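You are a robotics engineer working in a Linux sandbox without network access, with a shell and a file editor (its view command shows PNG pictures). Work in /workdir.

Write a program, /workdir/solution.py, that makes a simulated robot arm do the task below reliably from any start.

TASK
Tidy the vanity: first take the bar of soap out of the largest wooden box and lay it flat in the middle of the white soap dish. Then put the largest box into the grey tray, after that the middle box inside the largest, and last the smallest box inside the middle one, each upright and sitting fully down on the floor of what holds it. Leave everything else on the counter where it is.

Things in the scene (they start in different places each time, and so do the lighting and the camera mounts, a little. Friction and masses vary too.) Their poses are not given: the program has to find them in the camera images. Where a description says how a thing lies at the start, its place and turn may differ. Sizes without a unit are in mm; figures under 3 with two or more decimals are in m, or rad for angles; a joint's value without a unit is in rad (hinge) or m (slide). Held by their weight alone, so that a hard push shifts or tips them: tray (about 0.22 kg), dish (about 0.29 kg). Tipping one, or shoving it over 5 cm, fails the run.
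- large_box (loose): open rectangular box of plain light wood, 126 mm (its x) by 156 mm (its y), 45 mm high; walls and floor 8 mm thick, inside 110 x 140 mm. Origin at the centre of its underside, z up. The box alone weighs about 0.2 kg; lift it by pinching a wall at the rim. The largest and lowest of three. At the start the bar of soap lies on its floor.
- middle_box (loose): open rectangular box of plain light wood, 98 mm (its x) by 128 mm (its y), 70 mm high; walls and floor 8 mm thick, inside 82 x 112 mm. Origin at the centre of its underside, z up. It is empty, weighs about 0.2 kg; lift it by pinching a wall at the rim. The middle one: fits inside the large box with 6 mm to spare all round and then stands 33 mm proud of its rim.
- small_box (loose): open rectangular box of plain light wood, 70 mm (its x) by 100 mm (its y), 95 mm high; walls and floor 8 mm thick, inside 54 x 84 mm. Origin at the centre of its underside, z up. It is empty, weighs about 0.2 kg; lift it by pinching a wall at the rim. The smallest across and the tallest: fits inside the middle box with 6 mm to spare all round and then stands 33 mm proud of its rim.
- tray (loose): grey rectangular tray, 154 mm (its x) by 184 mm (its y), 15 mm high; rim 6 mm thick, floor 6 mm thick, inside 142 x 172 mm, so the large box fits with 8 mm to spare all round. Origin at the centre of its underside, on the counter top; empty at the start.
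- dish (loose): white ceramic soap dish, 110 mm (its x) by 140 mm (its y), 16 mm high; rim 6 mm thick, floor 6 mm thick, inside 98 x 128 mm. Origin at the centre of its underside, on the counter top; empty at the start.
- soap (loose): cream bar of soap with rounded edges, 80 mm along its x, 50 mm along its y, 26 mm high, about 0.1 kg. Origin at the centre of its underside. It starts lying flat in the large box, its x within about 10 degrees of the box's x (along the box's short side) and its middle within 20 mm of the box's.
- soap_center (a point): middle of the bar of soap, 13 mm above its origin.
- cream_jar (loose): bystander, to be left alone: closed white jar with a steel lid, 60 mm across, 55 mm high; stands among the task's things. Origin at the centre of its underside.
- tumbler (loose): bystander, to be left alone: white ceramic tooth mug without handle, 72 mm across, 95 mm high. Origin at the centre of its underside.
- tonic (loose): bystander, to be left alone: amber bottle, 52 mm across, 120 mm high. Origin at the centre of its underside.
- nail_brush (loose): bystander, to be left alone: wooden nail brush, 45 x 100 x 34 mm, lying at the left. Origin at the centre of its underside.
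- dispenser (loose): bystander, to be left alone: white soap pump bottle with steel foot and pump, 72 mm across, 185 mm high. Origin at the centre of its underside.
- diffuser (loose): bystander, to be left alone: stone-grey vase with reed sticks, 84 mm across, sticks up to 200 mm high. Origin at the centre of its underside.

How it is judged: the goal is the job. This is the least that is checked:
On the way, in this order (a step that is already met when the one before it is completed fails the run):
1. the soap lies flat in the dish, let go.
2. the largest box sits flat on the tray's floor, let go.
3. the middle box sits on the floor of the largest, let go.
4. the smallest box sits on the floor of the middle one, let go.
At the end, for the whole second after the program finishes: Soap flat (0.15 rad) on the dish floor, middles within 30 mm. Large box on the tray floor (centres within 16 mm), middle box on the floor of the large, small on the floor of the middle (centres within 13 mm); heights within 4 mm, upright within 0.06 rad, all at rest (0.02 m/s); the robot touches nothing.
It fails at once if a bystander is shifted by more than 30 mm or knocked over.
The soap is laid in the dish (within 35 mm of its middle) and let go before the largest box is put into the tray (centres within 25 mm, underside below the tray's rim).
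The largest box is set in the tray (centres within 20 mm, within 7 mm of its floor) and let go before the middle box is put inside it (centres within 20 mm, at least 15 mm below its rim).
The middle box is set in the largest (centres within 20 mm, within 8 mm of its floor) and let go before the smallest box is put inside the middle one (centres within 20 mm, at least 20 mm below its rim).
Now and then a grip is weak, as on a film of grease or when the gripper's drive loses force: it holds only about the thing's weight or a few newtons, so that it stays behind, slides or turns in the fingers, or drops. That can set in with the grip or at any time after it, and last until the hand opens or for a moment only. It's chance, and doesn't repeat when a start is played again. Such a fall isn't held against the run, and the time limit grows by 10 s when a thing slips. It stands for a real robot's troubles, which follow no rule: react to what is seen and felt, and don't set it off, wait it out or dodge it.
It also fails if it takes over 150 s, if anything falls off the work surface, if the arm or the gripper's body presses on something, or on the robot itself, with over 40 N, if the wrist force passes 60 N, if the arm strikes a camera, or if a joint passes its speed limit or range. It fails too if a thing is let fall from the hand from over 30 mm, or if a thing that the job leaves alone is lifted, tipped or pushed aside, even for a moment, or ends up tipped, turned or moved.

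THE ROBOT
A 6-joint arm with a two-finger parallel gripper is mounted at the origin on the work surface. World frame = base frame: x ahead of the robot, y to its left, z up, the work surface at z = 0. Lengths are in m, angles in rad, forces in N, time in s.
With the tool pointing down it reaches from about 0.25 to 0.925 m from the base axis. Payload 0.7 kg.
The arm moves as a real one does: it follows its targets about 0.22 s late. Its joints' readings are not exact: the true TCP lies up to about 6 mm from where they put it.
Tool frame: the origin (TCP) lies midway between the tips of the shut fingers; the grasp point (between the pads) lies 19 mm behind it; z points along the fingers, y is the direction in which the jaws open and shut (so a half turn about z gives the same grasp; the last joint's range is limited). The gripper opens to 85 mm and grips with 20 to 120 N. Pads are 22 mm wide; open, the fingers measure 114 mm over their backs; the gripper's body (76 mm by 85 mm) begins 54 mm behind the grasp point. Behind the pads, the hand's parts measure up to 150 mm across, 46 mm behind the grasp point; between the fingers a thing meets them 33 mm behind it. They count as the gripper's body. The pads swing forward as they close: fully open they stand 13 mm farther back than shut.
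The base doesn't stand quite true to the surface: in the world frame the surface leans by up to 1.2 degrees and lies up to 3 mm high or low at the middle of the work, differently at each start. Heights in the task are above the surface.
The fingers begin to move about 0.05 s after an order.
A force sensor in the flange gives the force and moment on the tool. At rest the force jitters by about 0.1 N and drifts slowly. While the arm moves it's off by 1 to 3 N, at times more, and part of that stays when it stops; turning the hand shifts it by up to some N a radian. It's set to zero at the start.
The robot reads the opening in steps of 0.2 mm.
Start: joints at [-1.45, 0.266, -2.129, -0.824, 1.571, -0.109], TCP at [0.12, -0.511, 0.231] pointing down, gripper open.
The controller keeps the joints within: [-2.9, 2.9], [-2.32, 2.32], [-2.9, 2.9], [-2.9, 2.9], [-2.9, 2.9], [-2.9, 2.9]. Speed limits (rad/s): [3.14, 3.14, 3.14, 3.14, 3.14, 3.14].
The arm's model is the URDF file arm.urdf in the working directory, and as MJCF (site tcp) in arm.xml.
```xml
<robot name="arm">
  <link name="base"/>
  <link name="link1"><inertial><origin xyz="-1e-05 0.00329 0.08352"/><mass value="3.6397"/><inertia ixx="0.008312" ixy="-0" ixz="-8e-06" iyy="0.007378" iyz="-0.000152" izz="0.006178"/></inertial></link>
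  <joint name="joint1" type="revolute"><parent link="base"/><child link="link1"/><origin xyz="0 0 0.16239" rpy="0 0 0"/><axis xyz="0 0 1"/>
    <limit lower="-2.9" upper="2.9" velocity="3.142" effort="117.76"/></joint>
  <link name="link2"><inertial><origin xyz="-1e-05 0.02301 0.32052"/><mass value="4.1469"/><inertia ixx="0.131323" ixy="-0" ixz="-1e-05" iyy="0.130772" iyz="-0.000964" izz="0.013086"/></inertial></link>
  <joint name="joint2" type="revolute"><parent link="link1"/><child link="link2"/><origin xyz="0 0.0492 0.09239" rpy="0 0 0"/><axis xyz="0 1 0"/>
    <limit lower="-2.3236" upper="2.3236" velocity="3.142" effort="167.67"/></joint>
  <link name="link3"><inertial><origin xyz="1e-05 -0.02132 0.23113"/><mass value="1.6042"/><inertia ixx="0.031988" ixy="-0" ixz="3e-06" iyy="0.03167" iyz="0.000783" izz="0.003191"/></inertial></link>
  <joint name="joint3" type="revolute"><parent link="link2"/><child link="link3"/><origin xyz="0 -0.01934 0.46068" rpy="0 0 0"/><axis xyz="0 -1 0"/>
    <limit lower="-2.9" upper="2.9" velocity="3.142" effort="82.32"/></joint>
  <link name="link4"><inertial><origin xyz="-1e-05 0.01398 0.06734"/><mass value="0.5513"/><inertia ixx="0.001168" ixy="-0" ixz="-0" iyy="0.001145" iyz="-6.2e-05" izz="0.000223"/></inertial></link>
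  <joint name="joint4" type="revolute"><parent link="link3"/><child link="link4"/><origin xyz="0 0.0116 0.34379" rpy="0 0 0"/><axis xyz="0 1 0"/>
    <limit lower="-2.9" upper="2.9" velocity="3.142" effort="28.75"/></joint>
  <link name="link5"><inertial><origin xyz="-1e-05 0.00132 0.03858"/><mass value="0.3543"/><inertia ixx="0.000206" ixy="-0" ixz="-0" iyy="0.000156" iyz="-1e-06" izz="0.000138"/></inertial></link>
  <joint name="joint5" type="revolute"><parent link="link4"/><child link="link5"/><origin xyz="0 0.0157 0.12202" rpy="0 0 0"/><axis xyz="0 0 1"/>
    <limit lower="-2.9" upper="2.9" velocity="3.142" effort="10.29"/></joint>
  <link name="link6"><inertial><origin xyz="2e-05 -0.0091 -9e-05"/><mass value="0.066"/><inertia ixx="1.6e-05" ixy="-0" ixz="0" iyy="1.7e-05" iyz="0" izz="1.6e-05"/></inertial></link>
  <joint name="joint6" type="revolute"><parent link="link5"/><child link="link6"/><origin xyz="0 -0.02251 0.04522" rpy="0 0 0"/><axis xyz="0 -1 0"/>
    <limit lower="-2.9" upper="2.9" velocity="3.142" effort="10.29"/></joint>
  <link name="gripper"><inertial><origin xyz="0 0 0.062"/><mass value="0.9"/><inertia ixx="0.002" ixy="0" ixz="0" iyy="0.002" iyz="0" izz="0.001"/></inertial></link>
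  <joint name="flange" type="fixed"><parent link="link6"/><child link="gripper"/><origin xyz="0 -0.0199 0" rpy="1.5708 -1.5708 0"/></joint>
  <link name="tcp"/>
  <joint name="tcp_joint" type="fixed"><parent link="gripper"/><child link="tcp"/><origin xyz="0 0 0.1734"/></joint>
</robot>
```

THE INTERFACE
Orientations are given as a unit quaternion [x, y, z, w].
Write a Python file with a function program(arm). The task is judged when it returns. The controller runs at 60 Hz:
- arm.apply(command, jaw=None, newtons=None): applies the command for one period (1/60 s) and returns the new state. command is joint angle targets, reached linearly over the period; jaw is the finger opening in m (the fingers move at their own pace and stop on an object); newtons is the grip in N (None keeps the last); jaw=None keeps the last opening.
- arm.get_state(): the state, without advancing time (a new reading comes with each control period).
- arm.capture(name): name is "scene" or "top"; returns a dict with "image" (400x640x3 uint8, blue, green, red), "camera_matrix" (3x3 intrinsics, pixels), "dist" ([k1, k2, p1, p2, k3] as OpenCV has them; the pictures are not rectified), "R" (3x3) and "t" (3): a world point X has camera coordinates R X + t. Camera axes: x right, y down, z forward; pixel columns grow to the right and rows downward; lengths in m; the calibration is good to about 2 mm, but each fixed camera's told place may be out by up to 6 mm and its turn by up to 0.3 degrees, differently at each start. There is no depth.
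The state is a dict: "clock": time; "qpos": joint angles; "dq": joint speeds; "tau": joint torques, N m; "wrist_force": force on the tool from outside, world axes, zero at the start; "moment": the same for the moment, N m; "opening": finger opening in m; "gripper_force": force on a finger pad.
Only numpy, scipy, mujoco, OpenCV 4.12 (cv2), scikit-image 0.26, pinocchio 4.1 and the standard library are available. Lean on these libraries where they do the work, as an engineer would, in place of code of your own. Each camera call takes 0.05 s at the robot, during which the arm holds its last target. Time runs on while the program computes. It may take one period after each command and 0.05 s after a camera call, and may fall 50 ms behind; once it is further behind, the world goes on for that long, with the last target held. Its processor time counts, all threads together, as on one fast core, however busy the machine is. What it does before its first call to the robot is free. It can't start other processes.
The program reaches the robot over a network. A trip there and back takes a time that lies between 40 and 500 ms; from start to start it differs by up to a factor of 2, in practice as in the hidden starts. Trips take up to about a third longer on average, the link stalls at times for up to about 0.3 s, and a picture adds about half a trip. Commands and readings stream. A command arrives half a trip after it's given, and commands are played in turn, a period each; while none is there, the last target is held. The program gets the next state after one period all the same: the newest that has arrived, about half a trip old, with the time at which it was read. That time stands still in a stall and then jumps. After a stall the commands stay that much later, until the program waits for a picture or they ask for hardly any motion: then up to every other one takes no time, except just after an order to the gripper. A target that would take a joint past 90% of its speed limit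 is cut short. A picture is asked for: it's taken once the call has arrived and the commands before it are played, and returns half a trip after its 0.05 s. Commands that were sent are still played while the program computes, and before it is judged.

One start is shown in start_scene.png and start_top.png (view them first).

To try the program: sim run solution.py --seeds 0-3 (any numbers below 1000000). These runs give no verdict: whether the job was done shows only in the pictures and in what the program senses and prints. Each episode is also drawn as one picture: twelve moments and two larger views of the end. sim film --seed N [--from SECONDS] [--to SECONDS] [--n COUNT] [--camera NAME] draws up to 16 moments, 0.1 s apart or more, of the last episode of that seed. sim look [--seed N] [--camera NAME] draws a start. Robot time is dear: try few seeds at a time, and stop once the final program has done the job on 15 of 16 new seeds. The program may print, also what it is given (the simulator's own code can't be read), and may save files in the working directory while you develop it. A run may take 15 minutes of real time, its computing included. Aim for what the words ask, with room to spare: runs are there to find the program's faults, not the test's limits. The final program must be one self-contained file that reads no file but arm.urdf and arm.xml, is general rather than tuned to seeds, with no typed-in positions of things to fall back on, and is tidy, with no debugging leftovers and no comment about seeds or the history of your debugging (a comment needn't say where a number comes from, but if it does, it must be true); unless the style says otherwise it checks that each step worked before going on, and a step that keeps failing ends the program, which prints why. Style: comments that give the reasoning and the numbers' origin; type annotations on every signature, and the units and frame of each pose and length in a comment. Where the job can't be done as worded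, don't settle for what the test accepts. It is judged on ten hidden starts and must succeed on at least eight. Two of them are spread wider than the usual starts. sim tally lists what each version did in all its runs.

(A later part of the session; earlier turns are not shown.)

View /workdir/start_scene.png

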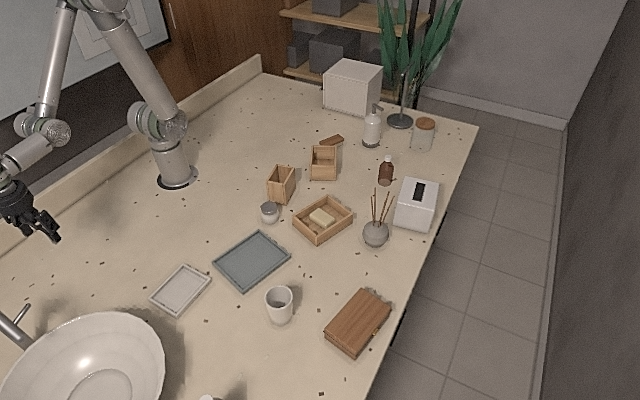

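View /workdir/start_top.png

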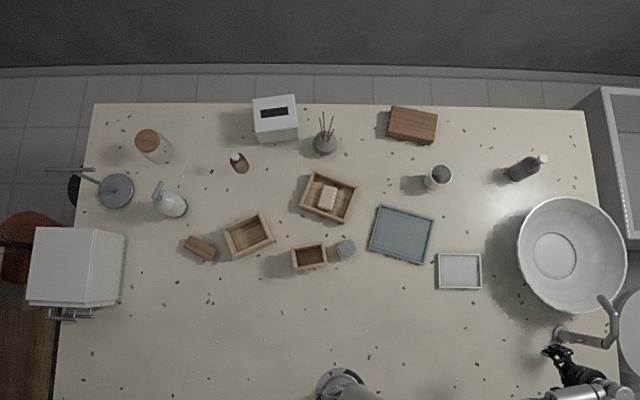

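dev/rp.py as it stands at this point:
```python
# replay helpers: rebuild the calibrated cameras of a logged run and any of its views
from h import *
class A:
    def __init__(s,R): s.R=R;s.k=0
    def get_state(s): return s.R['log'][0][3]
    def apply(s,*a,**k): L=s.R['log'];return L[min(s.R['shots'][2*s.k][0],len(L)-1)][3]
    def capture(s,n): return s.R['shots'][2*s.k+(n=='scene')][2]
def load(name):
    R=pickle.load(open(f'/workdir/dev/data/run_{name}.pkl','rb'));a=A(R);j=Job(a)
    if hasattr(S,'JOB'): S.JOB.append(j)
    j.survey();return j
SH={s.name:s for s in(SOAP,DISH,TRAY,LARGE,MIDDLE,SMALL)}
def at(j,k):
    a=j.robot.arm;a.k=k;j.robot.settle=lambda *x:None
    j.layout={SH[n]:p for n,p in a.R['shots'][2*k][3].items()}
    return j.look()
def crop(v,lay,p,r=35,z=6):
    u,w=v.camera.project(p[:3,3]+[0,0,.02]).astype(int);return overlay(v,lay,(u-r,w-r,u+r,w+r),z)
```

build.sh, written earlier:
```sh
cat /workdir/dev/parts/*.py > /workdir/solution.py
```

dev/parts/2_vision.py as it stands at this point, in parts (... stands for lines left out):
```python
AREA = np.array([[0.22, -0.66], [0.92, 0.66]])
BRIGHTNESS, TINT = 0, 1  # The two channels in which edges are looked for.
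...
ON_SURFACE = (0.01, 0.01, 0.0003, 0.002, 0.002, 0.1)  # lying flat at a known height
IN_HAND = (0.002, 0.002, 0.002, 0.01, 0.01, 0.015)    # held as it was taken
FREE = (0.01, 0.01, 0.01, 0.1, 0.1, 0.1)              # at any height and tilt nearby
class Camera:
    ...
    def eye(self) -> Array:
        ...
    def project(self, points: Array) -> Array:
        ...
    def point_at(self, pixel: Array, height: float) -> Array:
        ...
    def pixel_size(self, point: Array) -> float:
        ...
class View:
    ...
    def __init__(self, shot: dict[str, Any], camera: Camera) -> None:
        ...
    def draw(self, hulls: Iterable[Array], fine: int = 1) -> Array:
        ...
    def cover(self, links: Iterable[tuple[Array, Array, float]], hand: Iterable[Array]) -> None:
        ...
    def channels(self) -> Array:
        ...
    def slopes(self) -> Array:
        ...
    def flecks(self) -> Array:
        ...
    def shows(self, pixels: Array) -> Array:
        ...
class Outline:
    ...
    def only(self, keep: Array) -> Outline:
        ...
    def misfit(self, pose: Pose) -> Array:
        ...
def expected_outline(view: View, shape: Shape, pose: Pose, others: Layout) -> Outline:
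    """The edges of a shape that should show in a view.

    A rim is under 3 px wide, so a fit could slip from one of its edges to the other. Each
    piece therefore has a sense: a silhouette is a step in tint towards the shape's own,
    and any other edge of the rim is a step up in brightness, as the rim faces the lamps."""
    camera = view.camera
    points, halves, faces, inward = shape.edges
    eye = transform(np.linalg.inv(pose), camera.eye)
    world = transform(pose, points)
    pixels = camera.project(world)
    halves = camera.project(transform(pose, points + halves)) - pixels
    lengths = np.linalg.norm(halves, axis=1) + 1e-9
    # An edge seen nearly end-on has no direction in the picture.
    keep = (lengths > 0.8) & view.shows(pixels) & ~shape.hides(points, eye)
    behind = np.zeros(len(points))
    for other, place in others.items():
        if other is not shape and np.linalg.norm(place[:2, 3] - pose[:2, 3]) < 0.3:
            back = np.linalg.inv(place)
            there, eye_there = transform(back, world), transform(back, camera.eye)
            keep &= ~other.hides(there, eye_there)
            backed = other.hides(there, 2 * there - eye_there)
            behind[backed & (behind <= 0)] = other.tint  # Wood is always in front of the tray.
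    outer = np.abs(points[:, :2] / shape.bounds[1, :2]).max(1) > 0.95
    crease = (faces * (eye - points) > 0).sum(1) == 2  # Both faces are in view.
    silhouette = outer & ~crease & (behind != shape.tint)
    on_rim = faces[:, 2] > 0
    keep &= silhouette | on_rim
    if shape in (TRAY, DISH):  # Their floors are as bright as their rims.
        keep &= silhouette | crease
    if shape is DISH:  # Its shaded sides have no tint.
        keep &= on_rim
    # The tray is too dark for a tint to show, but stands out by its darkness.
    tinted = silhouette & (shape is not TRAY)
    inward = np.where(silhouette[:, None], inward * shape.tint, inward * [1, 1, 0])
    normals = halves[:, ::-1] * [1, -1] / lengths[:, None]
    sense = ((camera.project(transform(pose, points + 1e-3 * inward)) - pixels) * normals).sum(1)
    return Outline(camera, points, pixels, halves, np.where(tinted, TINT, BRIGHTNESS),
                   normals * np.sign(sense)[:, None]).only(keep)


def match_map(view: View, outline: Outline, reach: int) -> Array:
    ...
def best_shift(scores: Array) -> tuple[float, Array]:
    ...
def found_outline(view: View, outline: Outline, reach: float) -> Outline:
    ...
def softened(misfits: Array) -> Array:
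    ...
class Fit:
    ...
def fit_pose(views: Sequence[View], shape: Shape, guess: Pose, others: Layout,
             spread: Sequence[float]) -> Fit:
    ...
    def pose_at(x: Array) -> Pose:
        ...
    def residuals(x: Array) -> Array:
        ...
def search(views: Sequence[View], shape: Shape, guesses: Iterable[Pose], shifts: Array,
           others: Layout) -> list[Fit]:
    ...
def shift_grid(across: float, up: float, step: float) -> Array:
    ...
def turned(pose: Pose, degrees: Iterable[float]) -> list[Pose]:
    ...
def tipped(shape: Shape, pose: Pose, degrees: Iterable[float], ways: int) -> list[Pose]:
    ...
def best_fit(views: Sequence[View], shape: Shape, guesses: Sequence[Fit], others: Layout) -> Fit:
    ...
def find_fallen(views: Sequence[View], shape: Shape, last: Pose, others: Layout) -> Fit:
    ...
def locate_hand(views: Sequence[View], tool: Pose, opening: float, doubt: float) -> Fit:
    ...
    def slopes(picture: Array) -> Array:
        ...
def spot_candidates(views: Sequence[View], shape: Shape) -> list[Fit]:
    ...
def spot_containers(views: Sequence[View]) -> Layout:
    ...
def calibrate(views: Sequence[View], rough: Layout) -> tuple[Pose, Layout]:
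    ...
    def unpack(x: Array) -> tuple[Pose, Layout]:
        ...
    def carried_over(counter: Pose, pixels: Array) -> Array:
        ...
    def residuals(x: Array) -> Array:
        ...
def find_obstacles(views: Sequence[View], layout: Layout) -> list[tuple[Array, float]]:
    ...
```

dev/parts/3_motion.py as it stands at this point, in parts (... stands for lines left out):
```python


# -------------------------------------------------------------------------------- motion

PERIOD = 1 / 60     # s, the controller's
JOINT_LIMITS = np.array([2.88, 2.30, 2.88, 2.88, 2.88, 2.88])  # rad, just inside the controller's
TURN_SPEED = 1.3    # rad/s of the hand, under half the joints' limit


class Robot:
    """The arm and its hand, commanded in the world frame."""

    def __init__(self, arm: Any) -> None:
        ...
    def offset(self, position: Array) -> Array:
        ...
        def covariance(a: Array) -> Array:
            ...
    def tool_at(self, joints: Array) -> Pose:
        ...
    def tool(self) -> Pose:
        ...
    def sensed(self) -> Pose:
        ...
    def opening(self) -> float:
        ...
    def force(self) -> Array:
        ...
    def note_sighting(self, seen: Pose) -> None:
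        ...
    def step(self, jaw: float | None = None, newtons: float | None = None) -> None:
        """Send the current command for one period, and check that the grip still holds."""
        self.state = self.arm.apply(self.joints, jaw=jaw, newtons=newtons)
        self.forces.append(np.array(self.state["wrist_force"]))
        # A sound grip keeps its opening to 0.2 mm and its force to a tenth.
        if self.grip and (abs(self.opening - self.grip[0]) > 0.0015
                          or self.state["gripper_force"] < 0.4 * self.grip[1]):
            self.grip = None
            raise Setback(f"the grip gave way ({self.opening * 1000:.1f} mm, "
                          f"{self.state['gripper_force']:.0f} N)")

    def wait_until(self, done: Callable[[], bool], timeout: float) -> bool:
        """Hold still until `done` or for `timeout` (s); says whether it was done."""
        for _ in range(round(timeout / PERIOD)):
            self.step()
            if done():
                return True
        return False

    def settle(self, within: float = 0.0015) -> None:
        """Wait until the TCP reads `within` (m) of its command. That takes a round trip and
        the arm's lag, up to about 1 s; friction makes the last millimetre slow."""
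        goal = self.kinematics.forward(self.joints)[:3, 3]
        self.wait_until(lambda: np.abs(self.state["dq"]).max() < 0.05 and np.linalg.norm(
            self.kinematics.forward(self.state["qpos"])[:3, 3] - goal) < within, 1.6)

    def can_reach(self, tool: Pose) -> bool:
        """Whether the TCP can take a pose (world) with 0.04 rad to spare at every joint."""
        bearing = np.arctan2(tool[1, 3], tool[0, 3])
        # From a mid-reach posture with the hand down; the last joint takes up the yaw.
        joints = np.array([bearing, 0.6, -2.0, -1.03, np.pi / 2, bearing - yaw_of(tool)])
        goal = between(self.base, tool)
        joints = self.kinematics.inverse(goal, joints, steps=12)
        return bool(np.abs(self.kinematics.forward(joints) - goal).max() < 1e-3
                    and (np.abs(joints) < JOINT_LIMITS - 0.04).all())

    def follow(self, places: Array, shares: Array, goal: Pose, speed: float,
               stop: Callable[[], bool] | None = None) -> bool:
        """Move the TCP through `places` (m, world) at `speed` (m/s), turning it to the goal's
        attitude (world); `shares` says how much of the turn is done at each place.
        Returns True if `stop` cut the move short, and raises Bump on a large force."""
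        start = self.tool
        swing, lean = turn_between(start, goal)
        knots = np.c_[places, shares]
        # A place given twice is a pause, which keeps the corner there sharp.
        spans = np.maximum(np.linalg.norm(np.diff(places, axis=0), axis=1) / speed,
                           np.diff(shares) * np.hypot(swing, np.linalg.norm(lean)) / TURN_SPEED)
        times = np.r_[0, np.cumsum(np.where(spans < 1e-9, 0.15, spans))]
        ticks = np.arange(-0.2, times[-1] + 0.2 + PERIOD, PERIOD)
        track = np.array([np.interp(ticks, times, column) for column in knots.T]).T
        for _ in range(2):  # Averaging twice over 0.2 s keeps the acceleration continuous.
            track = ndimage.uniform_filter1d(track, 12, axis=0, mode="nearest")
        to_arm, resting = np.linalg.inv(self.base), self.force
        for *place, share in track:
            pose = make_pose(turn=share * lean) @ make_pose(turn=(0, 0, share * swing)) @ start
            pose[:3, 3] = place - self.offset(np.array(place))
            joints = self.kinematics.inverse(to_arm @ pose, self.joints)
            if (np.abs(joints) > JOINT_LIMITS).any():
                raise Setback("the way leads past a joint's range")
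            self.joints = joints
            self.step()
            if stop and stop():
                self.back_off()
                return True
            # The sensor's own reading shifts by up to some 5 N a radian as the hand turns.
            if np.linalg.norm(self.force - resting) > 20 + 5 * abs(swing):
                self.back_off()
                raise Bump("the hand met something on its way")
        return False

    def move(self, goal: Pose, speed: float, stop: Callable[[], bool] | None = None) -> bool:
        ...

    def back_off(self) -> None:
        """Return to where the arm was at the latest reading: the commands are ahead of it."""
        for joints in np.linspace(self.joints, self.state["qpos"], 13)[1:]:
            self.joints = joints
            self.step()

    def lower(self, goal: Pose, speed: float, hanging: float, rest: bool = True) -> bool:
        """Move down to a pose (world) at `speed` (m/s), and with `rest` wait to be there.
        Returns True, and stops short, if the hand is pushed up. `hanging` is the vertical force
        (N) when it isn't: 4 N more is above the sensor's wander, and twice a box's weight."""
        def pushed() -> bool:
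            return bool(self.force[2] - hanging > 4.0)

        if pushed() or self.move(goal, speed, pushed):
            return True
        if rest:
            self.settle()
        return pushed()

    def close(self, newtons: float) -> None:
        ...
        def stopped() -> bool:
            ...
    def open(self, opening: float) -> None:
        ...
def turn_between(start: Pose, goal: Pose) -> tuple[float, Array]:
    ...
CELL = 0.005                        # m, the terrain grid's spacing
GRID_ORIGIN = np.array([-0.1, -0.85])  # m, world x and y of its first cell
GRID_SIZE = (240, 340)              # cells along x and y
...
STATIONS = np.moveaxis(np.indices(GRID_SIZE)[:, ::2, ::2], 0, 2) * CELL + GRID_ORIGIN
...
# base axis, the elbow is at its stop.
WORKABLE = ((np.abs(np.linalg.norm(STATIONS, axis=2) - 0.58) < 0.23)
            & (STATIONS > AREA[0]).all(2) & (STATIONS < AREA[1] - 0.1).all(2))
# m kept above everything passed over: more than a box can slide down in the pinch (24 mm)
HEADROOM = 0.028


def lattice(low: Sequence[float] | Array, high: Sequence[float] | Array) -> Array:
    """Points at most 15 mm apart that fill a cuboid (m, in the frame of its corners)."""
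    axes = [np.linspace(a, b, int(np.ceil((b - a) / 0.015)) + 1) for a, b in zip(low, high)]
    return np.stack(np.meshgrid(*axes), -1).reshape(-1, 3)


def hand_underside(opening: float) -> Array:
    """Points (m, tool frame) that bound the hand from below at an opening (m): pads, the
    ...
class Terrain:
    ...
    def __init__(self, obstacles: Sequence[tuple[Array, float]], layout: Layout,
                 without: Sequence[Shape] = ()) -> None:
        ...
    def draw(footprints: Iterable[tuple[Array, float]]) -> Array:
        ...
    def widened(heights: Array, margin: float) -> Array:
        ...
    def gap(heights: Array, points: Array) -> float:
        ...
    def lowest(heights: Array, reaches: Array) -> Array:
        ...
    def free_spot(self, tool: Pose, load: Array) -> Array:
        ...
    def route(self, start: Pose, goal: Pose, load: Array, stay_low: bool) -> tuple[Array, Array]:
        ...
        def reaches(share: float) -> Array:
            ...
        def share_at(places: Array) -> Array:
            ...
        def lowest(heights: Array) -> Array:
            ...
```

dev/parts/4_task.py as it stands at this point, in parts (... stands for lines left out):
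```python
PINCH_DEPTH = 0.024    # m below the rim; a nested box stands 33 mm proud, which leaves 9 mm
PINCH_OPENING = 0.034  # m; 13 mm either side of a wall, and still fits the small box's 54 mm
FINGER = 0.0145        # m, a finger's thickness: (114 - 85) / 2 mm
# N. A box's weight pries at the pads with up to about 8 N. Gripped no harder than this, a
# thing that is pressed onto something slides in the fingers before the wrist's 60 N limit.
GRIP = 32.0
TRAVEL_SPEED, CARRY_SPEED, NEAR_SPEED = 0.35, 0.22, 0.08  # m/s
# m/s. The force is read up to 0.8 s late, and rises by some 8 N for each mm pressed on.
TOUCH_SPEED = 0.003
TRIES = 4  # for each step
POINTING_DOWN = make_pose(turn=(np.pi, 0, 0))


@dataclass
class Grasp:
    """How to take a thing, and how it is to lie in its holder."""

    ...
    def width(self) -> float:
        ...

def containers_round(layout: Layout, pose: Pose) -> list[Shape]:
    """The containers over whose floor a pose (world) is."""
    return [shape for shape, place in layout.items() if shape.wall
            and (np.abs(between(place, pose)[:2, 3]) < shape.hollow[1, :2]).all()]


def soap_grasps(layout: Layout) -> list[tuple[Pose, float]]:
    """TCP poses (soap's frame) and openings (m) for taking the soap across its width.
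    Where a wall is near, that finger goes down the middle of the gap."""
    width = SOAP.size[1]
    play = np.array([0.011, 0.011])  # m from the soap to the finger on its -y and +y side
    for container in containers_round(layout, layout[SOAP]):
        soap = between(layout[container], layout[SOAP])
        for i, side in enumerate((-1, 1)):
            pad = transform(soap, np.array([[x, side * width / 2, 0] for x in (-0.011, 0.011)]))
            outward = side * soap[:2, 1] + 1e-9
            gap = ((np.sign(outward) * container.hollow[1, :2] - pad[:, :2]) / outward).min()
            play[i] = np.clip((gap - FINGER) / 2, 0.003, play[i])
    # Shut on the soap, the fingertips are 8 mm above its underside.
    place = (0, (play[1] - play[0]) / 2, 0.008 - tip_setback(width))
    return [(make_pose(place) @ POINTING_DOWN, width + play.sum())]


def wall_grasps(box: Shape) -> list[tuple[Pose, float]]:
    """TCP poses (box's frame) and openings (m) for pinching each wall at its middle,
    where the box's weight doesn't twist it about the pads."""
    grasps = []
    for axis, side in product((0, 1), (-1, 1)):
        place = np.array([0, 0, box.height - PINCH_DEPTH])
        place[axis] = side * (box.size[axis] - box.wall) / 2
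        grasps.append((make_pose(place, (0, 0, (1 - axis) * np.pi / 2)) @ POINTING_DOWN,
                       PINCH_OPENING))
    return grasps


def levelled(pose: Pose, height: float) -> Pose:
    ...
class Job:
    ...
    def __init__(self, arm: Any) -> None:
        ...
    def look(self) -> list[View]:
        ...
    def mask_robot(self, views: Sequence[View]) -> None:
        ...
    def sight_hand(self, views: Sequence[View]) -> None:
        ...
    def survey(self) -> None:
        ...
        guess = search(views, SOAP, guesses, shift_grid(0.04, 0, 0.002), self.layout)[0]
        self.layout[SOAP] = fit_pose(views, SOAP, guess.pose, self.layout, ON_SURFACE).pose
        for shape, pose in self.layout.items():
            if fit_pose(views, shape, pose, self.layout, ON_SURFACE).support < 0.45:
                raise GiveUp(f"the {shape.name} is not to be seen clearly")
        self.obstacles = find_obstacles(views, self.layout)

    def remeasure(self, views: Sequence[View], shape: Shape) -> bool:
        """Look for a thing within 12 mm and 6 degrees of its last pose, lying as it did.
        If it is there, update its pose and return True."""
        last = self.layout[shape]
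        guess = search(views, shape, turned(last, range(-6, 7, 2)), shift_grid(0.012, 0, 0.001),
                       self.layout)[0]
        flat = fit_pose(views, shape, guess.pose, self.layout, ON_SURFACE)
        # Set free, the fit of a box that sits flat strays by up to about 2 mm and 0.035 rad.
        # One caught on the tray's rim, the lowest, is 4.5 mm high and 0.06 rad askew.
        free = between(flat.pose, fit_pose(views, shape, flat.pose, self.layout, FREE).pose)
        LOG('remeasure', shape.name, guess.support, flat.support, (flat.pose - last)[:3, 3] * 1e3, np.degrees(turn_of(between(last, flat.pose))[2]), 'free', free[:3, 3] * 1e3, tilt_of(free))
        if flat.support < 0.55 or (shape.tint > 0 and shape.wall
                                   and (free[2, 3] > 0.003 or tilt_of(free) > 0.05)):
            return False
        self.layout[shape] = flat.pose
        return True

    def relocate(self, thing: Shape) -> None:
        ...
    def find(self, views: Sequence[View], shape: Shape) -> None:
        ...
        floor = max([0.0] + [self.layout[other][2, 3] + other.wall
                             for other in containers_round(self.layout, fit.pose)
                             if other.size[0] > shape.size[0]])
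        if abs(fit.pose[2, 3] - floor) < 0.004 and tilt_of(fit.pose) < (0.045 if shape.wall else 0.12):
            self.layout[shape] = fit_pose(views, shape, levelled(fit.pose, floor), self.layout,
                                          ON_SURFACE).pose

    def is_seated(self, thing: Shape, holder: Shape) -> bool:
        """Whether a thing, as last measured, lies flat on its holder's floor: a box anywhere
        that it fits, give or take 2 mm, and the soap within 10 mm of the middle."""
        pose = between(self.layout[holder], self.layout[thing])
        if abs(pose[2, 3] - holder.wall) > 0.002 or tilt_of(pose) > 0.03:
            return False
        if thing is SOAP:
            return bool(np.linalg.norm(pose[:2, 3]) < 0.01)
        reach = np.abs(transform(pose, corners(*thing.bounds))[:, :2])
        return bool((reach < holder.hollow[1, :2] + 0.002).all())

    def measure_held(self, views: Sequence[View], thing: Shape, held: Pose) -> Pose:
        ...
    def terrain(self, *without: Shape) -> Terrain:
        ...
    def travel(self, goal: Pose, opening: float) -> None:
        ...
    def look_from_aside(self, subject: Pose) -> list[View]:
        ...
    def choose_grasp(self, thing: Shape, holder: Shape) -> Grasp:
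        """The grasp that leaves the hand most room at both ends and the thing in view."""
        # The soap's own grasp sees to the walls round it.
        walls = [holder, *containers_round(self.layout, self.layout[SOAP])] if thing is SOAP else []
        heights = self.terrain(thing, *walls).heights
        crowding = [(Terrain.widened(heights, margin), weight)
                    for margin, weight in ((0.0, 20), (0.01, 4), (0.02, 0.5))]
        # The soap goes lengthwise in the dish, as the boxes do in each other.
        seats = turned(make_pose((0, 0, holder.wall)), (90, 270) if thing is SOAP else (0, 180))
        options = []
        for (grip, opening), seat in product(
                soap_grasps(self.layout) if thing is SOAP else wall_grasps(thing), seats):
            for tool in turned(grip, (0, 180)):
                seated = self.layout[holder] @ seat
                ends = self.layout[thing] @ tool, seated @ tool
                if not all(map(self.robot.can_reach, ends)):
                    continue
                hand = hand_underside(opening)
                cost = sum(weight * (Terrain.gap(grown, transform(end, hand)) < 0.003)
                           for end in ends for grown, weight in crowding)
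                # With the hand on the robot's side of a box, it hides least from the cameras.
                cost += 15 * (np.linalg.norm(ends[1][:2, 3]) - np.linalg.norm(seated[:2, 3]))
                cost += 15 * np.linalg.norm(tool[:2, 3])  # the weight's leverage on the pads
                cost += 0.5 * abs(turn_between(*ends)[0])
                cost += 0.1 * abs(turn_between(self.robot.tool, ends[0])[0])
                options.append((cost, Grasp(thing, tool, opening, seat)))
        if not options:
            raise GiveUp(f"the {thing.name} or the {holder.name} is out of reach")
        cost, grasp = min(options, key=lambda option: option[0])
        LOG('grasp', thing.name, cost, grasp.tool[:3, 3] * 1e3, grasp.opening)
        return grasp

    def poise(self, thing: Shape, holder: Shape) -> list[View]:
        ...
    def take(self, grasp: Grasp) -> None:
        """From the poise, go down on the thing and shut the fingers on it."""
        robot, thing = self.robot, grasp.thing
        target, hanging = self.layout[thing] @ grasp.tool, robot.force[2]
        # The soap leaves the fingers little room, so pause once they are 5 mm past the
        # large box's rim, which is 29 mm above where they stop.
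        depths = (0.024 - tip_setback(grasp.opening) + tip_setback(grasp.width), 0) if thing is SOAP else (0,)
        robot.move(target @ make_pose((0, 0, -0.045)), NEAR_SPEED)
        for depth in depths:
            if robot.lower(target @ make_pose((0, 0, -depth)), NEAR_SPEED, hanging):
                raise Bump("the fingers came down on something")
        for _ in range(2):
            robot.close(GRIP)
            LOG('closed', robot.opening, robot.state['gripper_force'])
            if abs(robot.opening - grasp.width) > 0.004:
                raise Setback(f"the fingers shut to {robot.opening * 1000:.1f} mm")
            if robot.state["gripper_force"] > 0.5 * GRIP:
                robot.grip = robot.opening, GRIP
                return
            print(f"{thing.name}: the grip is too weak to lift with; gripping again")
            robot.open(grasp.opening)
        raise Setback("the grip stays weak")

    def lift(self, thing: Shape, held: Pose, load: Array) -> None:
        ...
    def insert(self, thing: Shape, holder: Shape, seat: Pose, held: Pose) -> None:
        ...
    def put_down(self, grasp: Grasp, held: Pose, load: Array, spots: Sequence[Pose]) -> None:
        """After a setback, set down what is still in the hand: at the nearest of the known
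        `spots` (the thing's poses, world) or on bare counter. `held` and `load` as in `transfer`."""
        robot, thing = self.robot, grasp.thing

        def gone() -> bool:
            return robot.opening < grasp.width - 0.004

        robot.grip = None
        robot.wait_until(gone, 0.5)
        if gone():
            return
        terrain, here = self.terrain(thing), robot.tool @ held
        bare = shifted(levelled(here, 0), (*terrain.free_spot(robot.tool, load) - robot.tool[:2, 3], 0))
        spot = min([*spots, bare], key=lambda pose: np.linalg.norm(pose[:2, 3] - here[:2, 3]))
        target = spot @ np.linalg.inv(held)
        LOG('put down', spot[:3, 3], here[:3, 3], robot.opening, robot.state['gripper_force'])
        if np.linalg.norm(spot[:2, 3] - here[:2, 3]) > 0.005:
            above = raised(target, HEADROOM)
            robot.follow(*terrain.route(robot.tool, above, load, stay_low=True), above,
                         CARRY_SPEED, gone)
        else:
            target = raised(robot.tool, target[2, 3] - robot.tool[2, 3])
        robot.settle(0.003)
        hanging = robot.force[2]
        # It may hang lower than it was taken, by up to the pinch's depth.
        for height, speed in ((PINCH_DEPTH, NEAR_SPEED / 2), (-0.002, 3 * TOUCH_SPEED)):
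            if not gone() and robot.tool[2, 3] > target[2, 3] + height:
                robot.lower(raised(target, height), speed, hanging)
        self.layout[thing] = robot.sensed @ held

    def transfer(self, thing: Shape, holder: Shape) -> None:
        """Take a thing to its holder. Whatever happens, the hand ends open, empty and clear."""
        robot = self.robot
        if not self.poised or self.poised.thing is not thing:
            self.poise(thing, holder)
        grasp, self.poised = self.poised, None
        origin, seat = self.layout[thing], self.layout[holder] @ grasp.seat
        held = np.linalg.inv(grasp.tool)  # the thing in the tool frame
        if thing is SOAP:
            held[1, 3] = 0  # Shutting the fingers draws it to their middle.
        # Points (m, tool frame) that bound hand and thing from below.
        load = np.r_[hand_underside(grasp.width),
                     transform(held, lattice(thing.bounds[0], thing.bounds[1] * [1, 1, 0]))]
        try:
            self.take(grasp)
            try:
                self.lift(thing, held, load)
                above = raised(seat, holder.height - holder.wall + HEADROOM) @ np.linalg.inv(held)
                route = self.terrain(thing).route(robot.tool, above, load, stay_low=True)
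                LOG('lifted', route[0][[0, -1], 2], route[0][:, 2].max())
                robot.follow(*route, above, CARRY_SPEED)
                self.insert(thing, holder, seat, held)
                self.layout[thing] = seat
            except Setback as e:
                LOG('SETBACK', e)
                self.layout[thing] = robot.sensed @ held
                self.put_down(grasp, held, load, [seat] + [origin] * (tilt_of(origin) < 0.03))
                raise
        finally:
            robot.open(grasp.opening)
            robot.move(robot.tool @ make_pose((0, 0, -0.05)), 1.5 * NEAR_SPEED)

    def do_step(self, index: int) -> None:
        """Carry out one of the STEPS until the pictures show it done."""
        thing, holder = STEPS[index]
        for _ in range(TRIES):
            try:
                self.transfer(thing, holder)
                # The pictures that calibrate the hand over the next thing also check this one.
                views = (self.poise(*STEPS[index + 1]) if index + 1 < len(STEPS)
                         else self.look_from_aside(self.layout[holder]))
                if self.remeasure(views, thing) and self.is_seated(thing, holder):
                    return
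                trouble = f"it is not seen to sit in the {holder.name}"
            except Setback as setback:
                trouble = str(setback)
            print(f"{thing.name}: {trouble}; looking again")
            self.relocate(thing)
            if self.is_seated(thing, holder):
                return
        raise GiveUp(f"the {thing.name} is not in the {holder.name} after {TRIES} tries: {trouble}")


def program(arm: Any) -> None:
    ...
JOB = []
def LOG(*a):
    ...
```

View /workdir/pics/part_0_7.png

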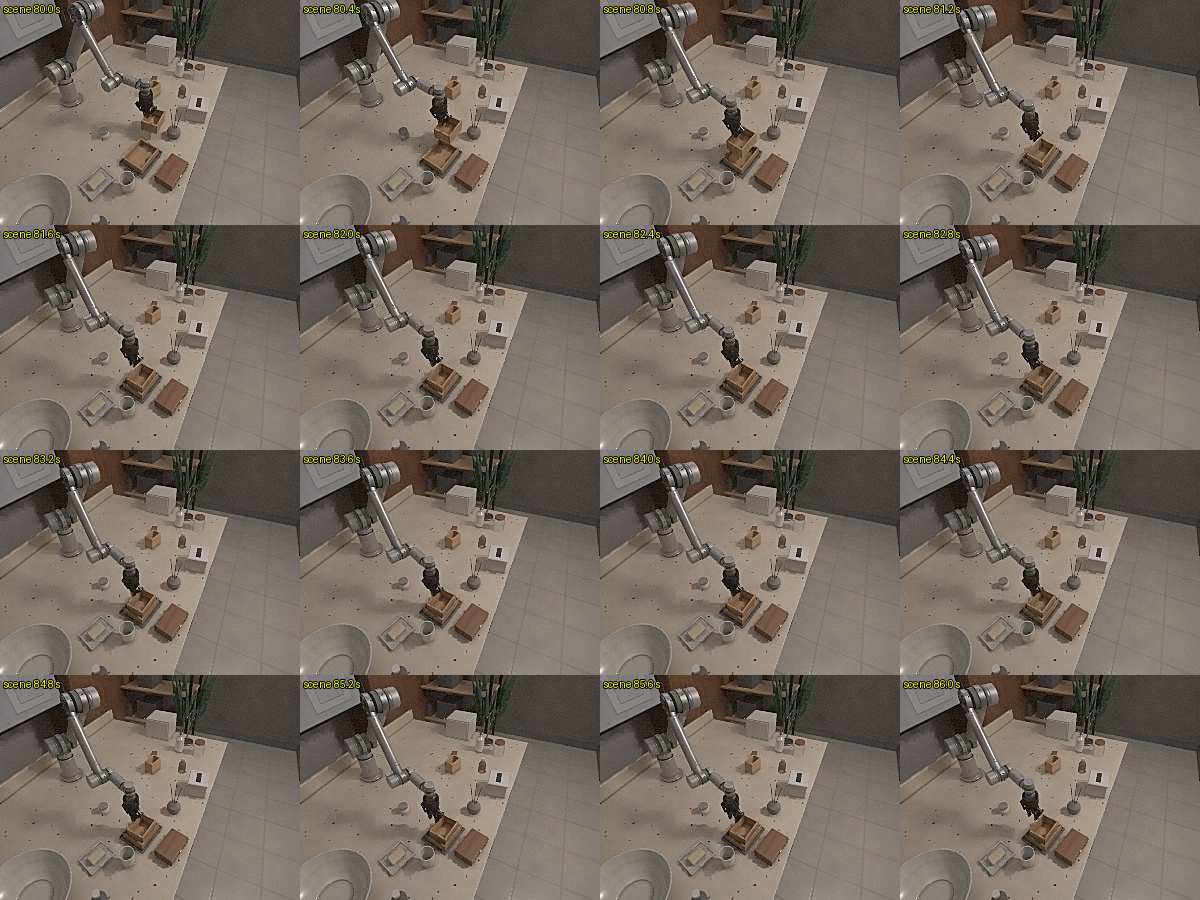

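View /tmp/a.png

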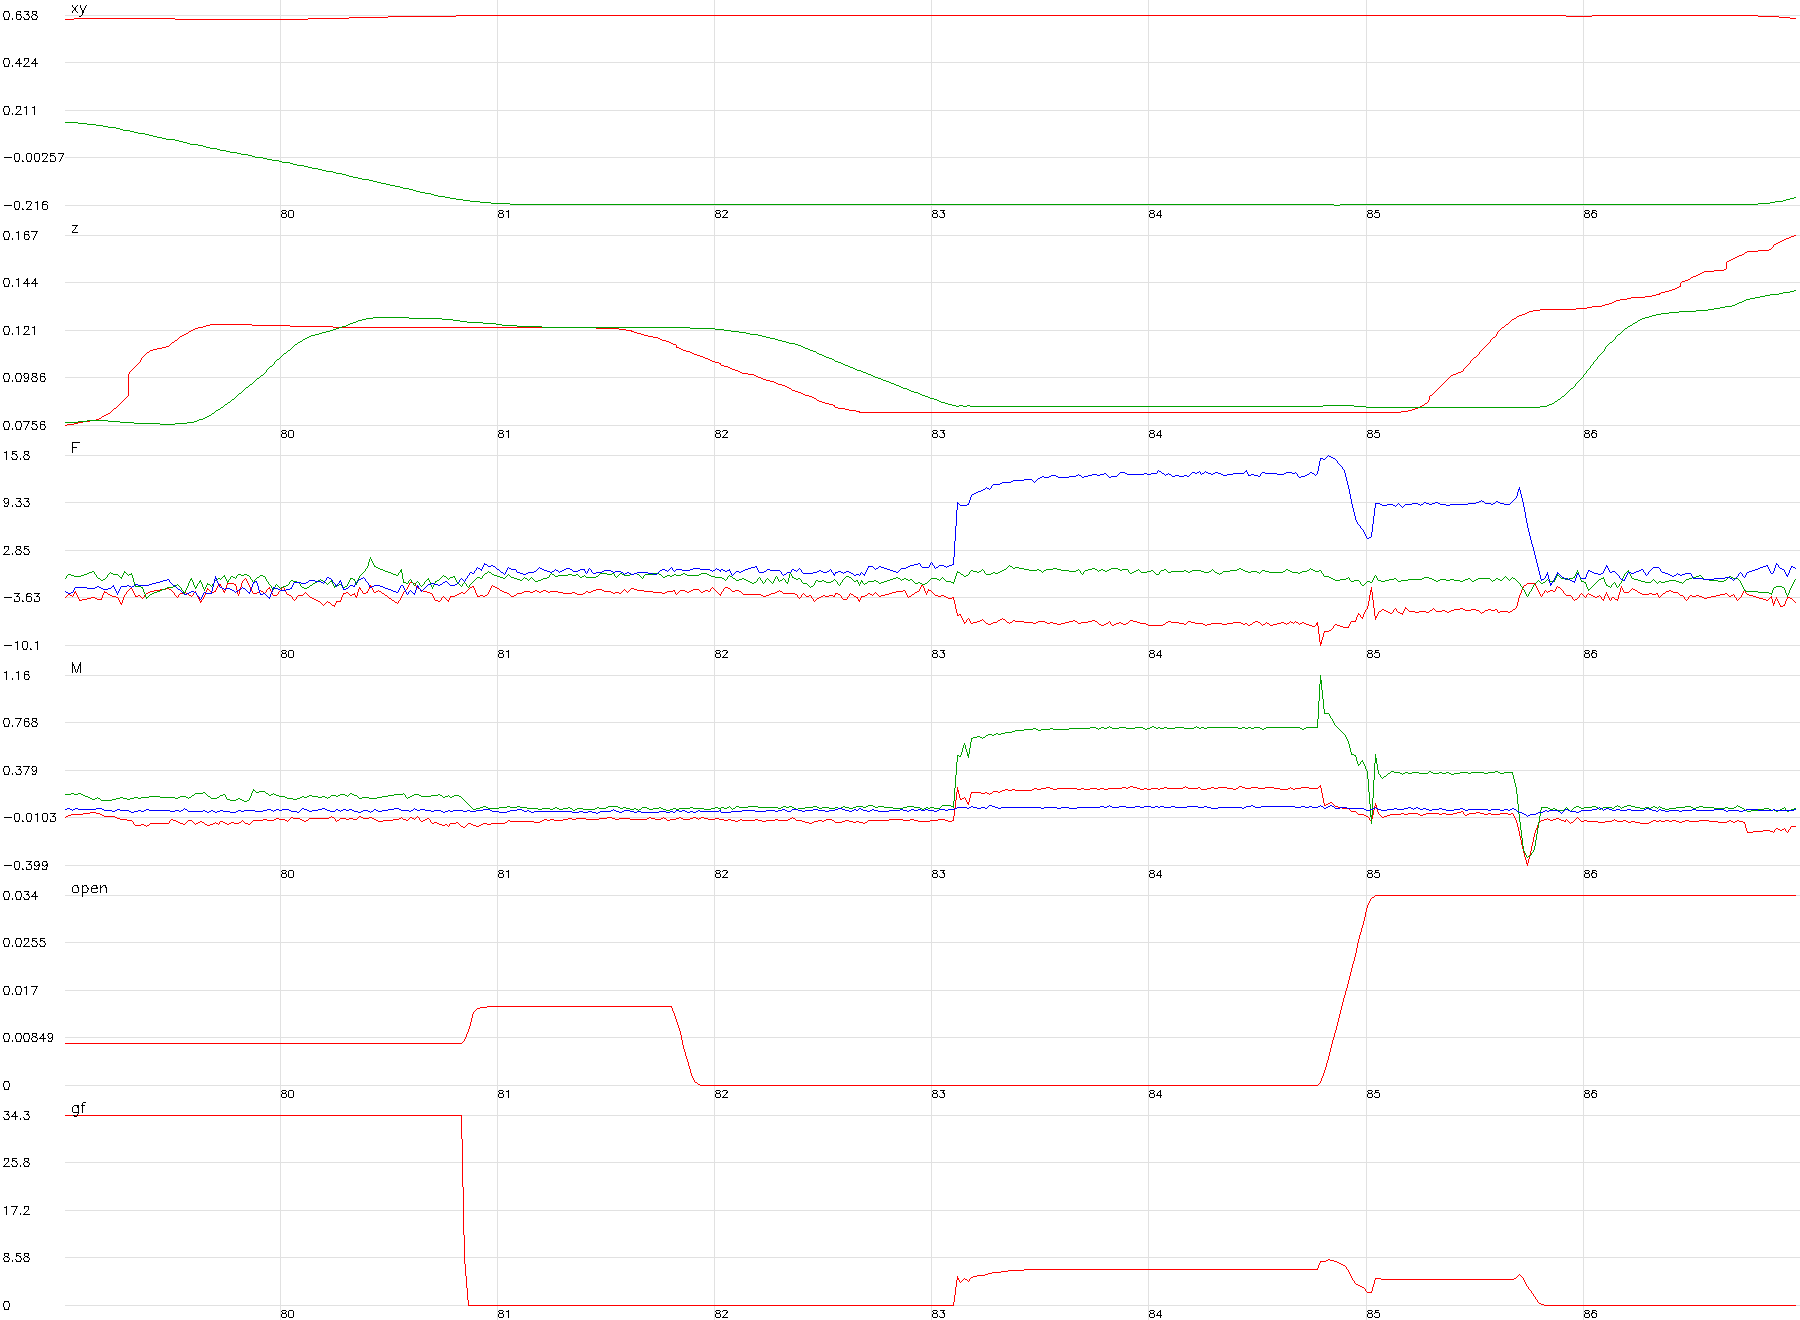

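```bash
cd /workdir; python - <<'E'
def sub(p,*pairs):
    s=open(p).read()
    for a,b in pairs:
        assert a in s,a
        s=s.replace(a,b)
    open(p,'w').write(s)
def between(p,a,b,new):
    s=open(p).read();i=s.index(a);j=s.index(b,i);open(p,'w').write(s[:i]+new+s[j:])
V,M,T='dev/parts/2_vision.py','dev/parts/3_motion.py','dev/parts/4_task.py'
sub(V,("outer = np.abs(points[:, :2] / shape.bounds[1, :2]).max(1) > 0.95","outer = (inward * points)[:, :2].sum(1) < 0"))
sub(M,("0.4 * self.grip[1]","0.7 * self.grip[1]"),
("            if np.linalg.norm(self.force - resting) > 20 + 5 * abs(swing):\n","            if np.linalg.norm(self.force) > resting + 20 + 5 * abs(swing):\n"),
("np.linalg.inv(self.base), self.force\n","np.linalg.inv(self.base), np.linalg.norm(self.force)\n"),
('''def lattice(low: Sequence[float] | Array, high: Sequence[float] | Array) -> Array:
    """Points at most 15 mm apart that fill a cuboid (m, in the frame of its corners)."""
    axes = [np.linspace(a, b, int(np.ceil((b - a) / 0.015)) + 1)''','''def lattice(low: Sequence[float] | Array, high: Sequence[float] | Array,
            spacing: float = 0.015) -> Array:
    """Points at most `spacing` (m) apart that fill a cuboid (m, in the frame of its corners)."""
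    axes = [np.linspace(a, b, int(np.ceil((b - a) / spacing)) + 1)'''))
between(M,"    def settle(","    def can_reach",'''    def arrived(self, within: float) -> bool:
        """Whether the TCP reads `within` (m) of its command and has all but stopped."""
        goal, read = (self.kinematics.forward(q)[:3, 3] for q in (self.joints, self.state["qpos"]))
        return bool(np.abs(self.state["dq"]).max() < 0.05 and np.linalg.norm(read - goal) < within)

    def settle(self, within: float) -> None:
        """Wait until the TCP reads `within` (m) of its command."""
        self.wait_until(lambda: self.arrived(within), SETTLING)

''')
between(M,"    def lower(","    def close",'''    def lower(self, goal: Pose, speed: float, hanging: float, rest: bool = True,
              stop: Callable[[], bool] = lambda: False) -> bool:
        """Move down to a pose (world) at `speed` (m/s), and with `rest` wait to be there.
        Returns True, and stops short, if the hand is pushed up or on `stop`. `hanging` is the
        vertical force (N) in free air: 4 N more is above the sensor's wander, and twice a
        box's weight."""
        def pushed() -> bool:
            return bool(self.force[2] - hanging > 4.0) or stop()

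        if pushed() or self.move(goal, speed, pushed):
            return True
        if rest and self.wait_until(lambda: pushed() or self.arrived(0.0015), SETTLING) and pushed():
            self.back_off()
            return True
        return False

''')
sub(M,("TURN_SPEED = 1.3 ","SETTLING = 1.6      # s; enough for a round trip, a stall of the link and the arm's lag\nTURN_SPEED = 1.3 "))
between(T,"def soap_grasps","def wall_grasps",'''def surface_under(layout: Layout, points: Array, thing: Shape) -> Array:
    """Height (m) of the counter, floor or rim under each point (m, world), `thing` aside."""
    heights = np.zeros(len(points))
    for shape, pose in layout.items():
        if shape is not thing:
            local = np.abs(transform(np.linalg.inv(pose), points)[:, :2])
            inside = (local < shape.hollow[1, :2]).all(1) & (shape.wall > 0)
            tops = pose[2, 3] + np.where(inside, shape.wall, shape.height)
            heights = np.maximum(heights, tops * (local < shape.bounds[1, :2]).all(1))
    return heights


def soap_grasps(layout: Layout) -> list[tuple[Pose, float]]:
    """TCP poses (soap's frame) and openings (m) for taking the soap across its width."""
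    soap, width = layout[SOAP], SOAP.size[1]
    play = np.array([0.011, 0.011])  # m from the soap to the finger on its -y and +y side
    tips = 0.008  # m above the soap's underside, when shut on it
    for i, side in enumerate((-1, 1)):
        # Step outwards from the soap's side, in a strip as wide as a pad and 2 mm more.
        gaps = np.arange(0.002, 0.045, 0.0005)
        strip = np.array([[x, side * (width / 2 + gap), 0] for gap in gaps for x in (-0.012, 0.012)])
        ground = surface_under(layout, transform(soap, strip), SOAP).reshape(-1, 2).max(1) - soap[2, 3]
        # A finger goes down the middle of the gap to a high wall, and stops above a low rim.
        if (ground > 0.017).any():
            play[i] = np.clip((gaps[(ground > 0.017).argmax()] - FINGER) / 2, 0.003, play[i])
        tips = max(tips, min(ground[gaps < play[i] + FINGER].max(), 0.017) + 0.002)
    place = (0, (play[1] - play[0]) / 2, tips - tip_setback(width))
    return [(make_pose(place) @ POINTING_DOWN, width + play.sum())]


''')
between(T,"    def remeasure(","    def is_seated",'''    def remeasure(self, views: Sequence[View], shape: Shape, doubt: float) -> bool:
        """Look for a thing within `doubt` (m) and 8 degrees of its last pose, lying as it did.
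        If it is there, update its pose and return True."""
        last = self.layout[shape]
        guess = search(views, shape, turned(last, range(-8, 9, 2)), shift_grid(doubt, 0, 0.001),
                       self.layout)[0]
        flat = fit_pose(views, shape, guess.pose, self.layout, ON_SURFACE)
        # Set free, the fit of a box that sits flat rises by under 1 mm and tilts by up to about
        # 0.03 rad. One caught on the tray's rim, the lowest, is 4.5 mm high and 0.06 rad askew.
        free = between(flat.pose, fit_pose(views, shape, flat.pose, self.layout, FREE).pose)
        LOG('remeasure', shape.name, guess.support, flat.support, (flat.pose - last)[:3, 3] * 1e3, np.degrees(turn_of(between(last, flat.pose))[2]), 'free', free[:3, 3] * 1e3, tilt_of(free))
        if guess.support < 0.55 or (shape in BOXES and (free[2, 3] > 0.003 or tilt_of(free) > 0.05)):
            return False
        self.layout[shape] = flat.pose
        return True

    def relocate(self, thing: Shape) -> None:
        """After a setback, find the thing again, and whatever it may have knocked."""
        views = self.look_from_aside(self.layout[thing])
        self.find(views, thing)
        for shape in (SMALL, MIDDLE, LARGE, SOAP, TRAY, DISH):  # What hides others comes first.
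            pose = self.layout[shape]
            if shape is thing or np.linalg.norm(pose[:2, 3] - self.layout[thing][:2, 3]) > 0.22:
                continue
            # Tray and dish can't tip, but may be mostly hidden; then they stay as believed.
            if not self.remeasure(views, shape, 0.03) and shape in BOXES:
                self.find(views, shape)
        self.rest(views, thing)

    def find(self, views: Sequence[View], shape: Shape) -> None:
        """Search widely for a thing that isn't where it was."""
        fit = find_fallen(views, shape, self.layout[shape], self.layout)
        LOG('fallen', shape.name, fit.support, fit.pose[:3, 3] * 1e3, tilt_of(fit.pose), (fit.pose - self.layout[shape])[:3, 3] * 1e3)
        if fit.support < 0.5 or tilt_of(fit.pose) > 0.9:
            raise GiveUp(f"the {shape.name} is lost from sight or has fallen over")
        self.layout[shape] = fit.pose

    def rest(self, views: Sequence[View], thing: Shape) -> None:
        """Make a found thing's pose one in which it can rest: flat on the counter or a floor
        if it nearly is, and otherwise at least not sunk into the counter."""
        pose = self.layout[thing]
        underside = lattice(thing.bounds[0] + [0.004, 0.004, 0], thing.bounds[1] * [1, 1, 0] - [0.004, 0.004, 0], 0.004)
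        ground = surface_under(self.layout, transform(pose, underside), thing)
        floor = float(np.median(ground))
        # The soap is too small and round for its tilt to be measured well, so it counts as flat
        # where the ground is. Where it isn't, it is taken level: the pads straighten it.
        if thing is SOAP:
            flat, pose = np.ptp(ground) < 0.002, levelled(pose, (ground.min() + ground.max()) / 2)
        else:
            flat = abs(pose[2, 3] - floor) < 0.004 and tilt_of(pose) < 0.045
        if flat:
            self.layout[thing] = levelled(pose, floor)
            self.remeasure(views, thing, 0.006)
        else:
            sunk = -transform(pose, corners(*thing.bounds))[:, 2].min()
            self.layout[thing] = raised(pose, max(sunk, 0))

''')
sub(T,("self.remeasure(views, thing) and","self.remeasure(views, thing, 0.012) and"),
("POINTING_DOWN = make","BOXES = (LARGE, MIDDLE, SMALL)\nPOINTING_DOWN = make"),
("            return robot.opening < grasp.width - 0.004\n","            return robot.opening < grasp.width - 0.004 or robot.state[\"gripper_force\"] < 0.5\n"),
("        robot.wait_until(gone, 0.5)\n        if gone():\n","        if robot.wait_until(gone, 0.3):\n"),
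('''        for height, speed in ((PINCH_DEPTH, NEAR_SPEED / 2), (-0.002, 3 * TOUCH_SPEED)):
            if not gone() and robot.tool[2, 3] > target[2, 3] + height:
                robot.lower(raised(target, height), speed, hanging)
''','''        for height, speed in ((PINCH_DEPTH, NEAR_SPEED / 2), (-0.002, 2 * TOUCH_SPEED)):
            if (robot.tool[2, 3] > target[2, 3] + height
                    and robot.lower(raised(target, height), speed, hanging, stop=gone)):
                break
'''),
("            robot.open(grasp.opening)\n            robot.move(robot.tool @ make_pose((0, 0, -0.05))","            if robot.opening > 0.002:  # Opening empty fingers could shove what lies under them.\n                robot.open(grasp.opening)\n            robot.move(robot.tool @ make_pose((0, 0, -0.05))"),
('''            if robot.state["gripper_force"] > 0.5 * GRIP:''','''            if robot.state["gripper_force"] > 0.7 * GRIP:'''),
("Whatever happens, the hand ends open, empty and clear.","Whatever happens, the hand ends empty and clear."),
('''        walls = [holder, *containers_round(self.layout, self.layout[SOAP])] if thing is SOAP else []
''','''        walls = [TRAY, DISH, *containers_round(self.layout, self.layout[SOAP])] if thing is SOAP else []
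'''))
E
sh dev/build.sh
cat > dev/t8.py <<'E'
from rp import *
S.LOG=lambda *a:None
cases=[]
for n,k,z in(('841b8',2,0),('7b1f9',3,6),('b2c1c',3,6),('c1508',3,6),('5cee3',3,6),('c9aaf',3,6),('1d54c',3,6),('45054',3,6)):
    j=load(n);V=at(j,k);p=find_fallen(V,SOAP,j.layout[SOAP],j.layout).pose if z==0 else j.layout[SOAP];lay=dict(j.layout);cases.append((V,levelled(p,z/1e3),lay))
    V=at(j,1) ;lay=dict(j.layout);j.robot.arm.k=0;cases.append((j.look(),lay[SOAP],lay))
for ix,iz,ib in((1.5,1.5,1.5),(1,2,3),(1,3,3),(1,3,5),(2,2,4)):
    SOAP.__dict__['solids']=(SOAP.bounds+np.array([[ix,ix,ib],[-ix,-ix,-iz]])/1e3)[None];SOAP.__dict__.pop('edges',None);r=[]
    for V,p,lay in cases:
        g=search(V,SOAP,turned(p,range(-8,9,2)),shift_grid(.01,0,.001),lay)[0];f=fit_pose(V,SOAP,g.pose,lay,ON_SURFACE)
        t=fit_pose(V[:1],SOAP,f.pose,lay,ON_SURFACE);fr=between(f.pose,fit_pose(V,SOAP,f.pose,lay,FREE).pose)
        r.append([g.support,np.linalg.norm((t.pose-f.pose)[:2,3])*1e3,fr[2,3]*1e3,np.degrees(turn_of(between(t.pose,f.pose))[2])])
    print(ix,iz,ib);print(np.array(r)[list(range(0,16,2))+list(range(1,16,2))].T)
E
python dev/t8.py
```

```text
1.5 1.5 1.5
[[ 0.55  0.82  0.83  0.83  0.72  0.79  0.73  0.77  0.85  0.89  0.96  0.94  0.95  0.94  0.95  0.94]
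 [ 3.84  0.48  0.37  0.69  3.83  1.87  0.59  0.64  1.16  0.12  0.07  0.09  0.7   0.62  0.49  0.22]
 [ 0.99 -2.24 -0.48  3.29  1.82  1.57  1.69  1.27 -4.87  0.64 -0.69  0.68 -0.25 -0.42 -0.79  1.24]
 [-1.68 -0.56  0.14 -0.1   0.15  0.76  0.62  0.75  1.48  0.8   0.25 -0.33 -0.16  0.12 -0.21  0.1 ]]
1 2 3
[[ 0.56  0.81  0.83  0.82  0.73  0.79  0.72  0.76  0.87  0.87  0.93  0.93  0.94  0.94  0.95  0.94]
 [ 6.14  0.26  0.41  1.98  0.61  2.18  0.5   1.09  1.05  0.18  0.09  0.19  0.85  0.73  0.26  0.22]
 [-1.73 -0.59 -0.18  0.76  0.7   2.75 -2.16  3.08 -4.7   1.16 -0.23  1.77 -2.39 -2.55 -0.4   1.78]
 [-1.44 -0.78  0.34  0.72  0.35  1.18  0.33  0.67 -0.55  0.28  0.53 -0.21 -0.83  0.16 -0.46  0.3 ]]
1 3 3
[[ 0.56  0.82  0.83  0.81  0.73  0.8   0.73  0.74  0.87  0.87  0.92  0.93  0.95  0.94  0.95  0.93]
 [ 5.95  0.08  0.17  0.18  2.81  3.29  0.78  1.4   1.16  0.27  0.1   0.46  0.6   0.46  0.48  0.33]
 [-0.86  0.12  0.19  1.47  3.24  3.63 -0.18  4.   -3.72  2.08  0.71  2.73 -1.32 -1.56  0.54  2.72]
 [-1.07 -0.46 -0.02  0.4   1.54  1.26  0.46 -0.07 -0.45  0.22  0.11 -0.28 -0.7   0.01 -0.43  0.16]]
1 3 5
[[ 0.55  0.82  0.82  0.81  0.73  0.79  0.73  0.74  0.87  0.87  0.92  0.93  0.95  0.94  0.95  0.93]
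 [ 3.6   0.16  0.33  0.34  0.97  0.55  0.94  1.78  1.16  0.27  0.1   0.46  0.6   0.46  0.48  0.33]
 [-2.87 -0.41 -0.78  1.26  3.41  1.   -4.33  4.04 -3.72  2.08  0.71  2.73 -1.32 -1.56  0.54  2.72]
 [-0.94 -0.41 -0.07  0.33  0.38  3.77  0.84  0.3  -0.45  0.22  0.11 -0.28 -0.7   0.01 -0.43  0.16]]
2 2 4
[[ 0.54  0.82  0.83  0.82  0.71  0.78  0.72  0.73  0.85  0.89  0.96  0.95  0.95  0.95  0.96  0.95]
 [ 5.97  1.23  0.26  0.58  1.15  0.72  0.74  0.82  0.24  0.4   0.1   0.25  0.52  0.2   0.66  0.54]
 [-7.56 -3.35  0.01  2.71 -0.04 -0.47  0.92  0.44 -3.83  0.69 -0.13  0.83  0.5   0.09 -0.27  1.69]
 [-2.64 -2.03  0.19 -0.49 -0.3   1.08  0.31  1.03  0.91  1.07  0.11 -0.05 -0.24  0.44 -0.36  0.33]]
```

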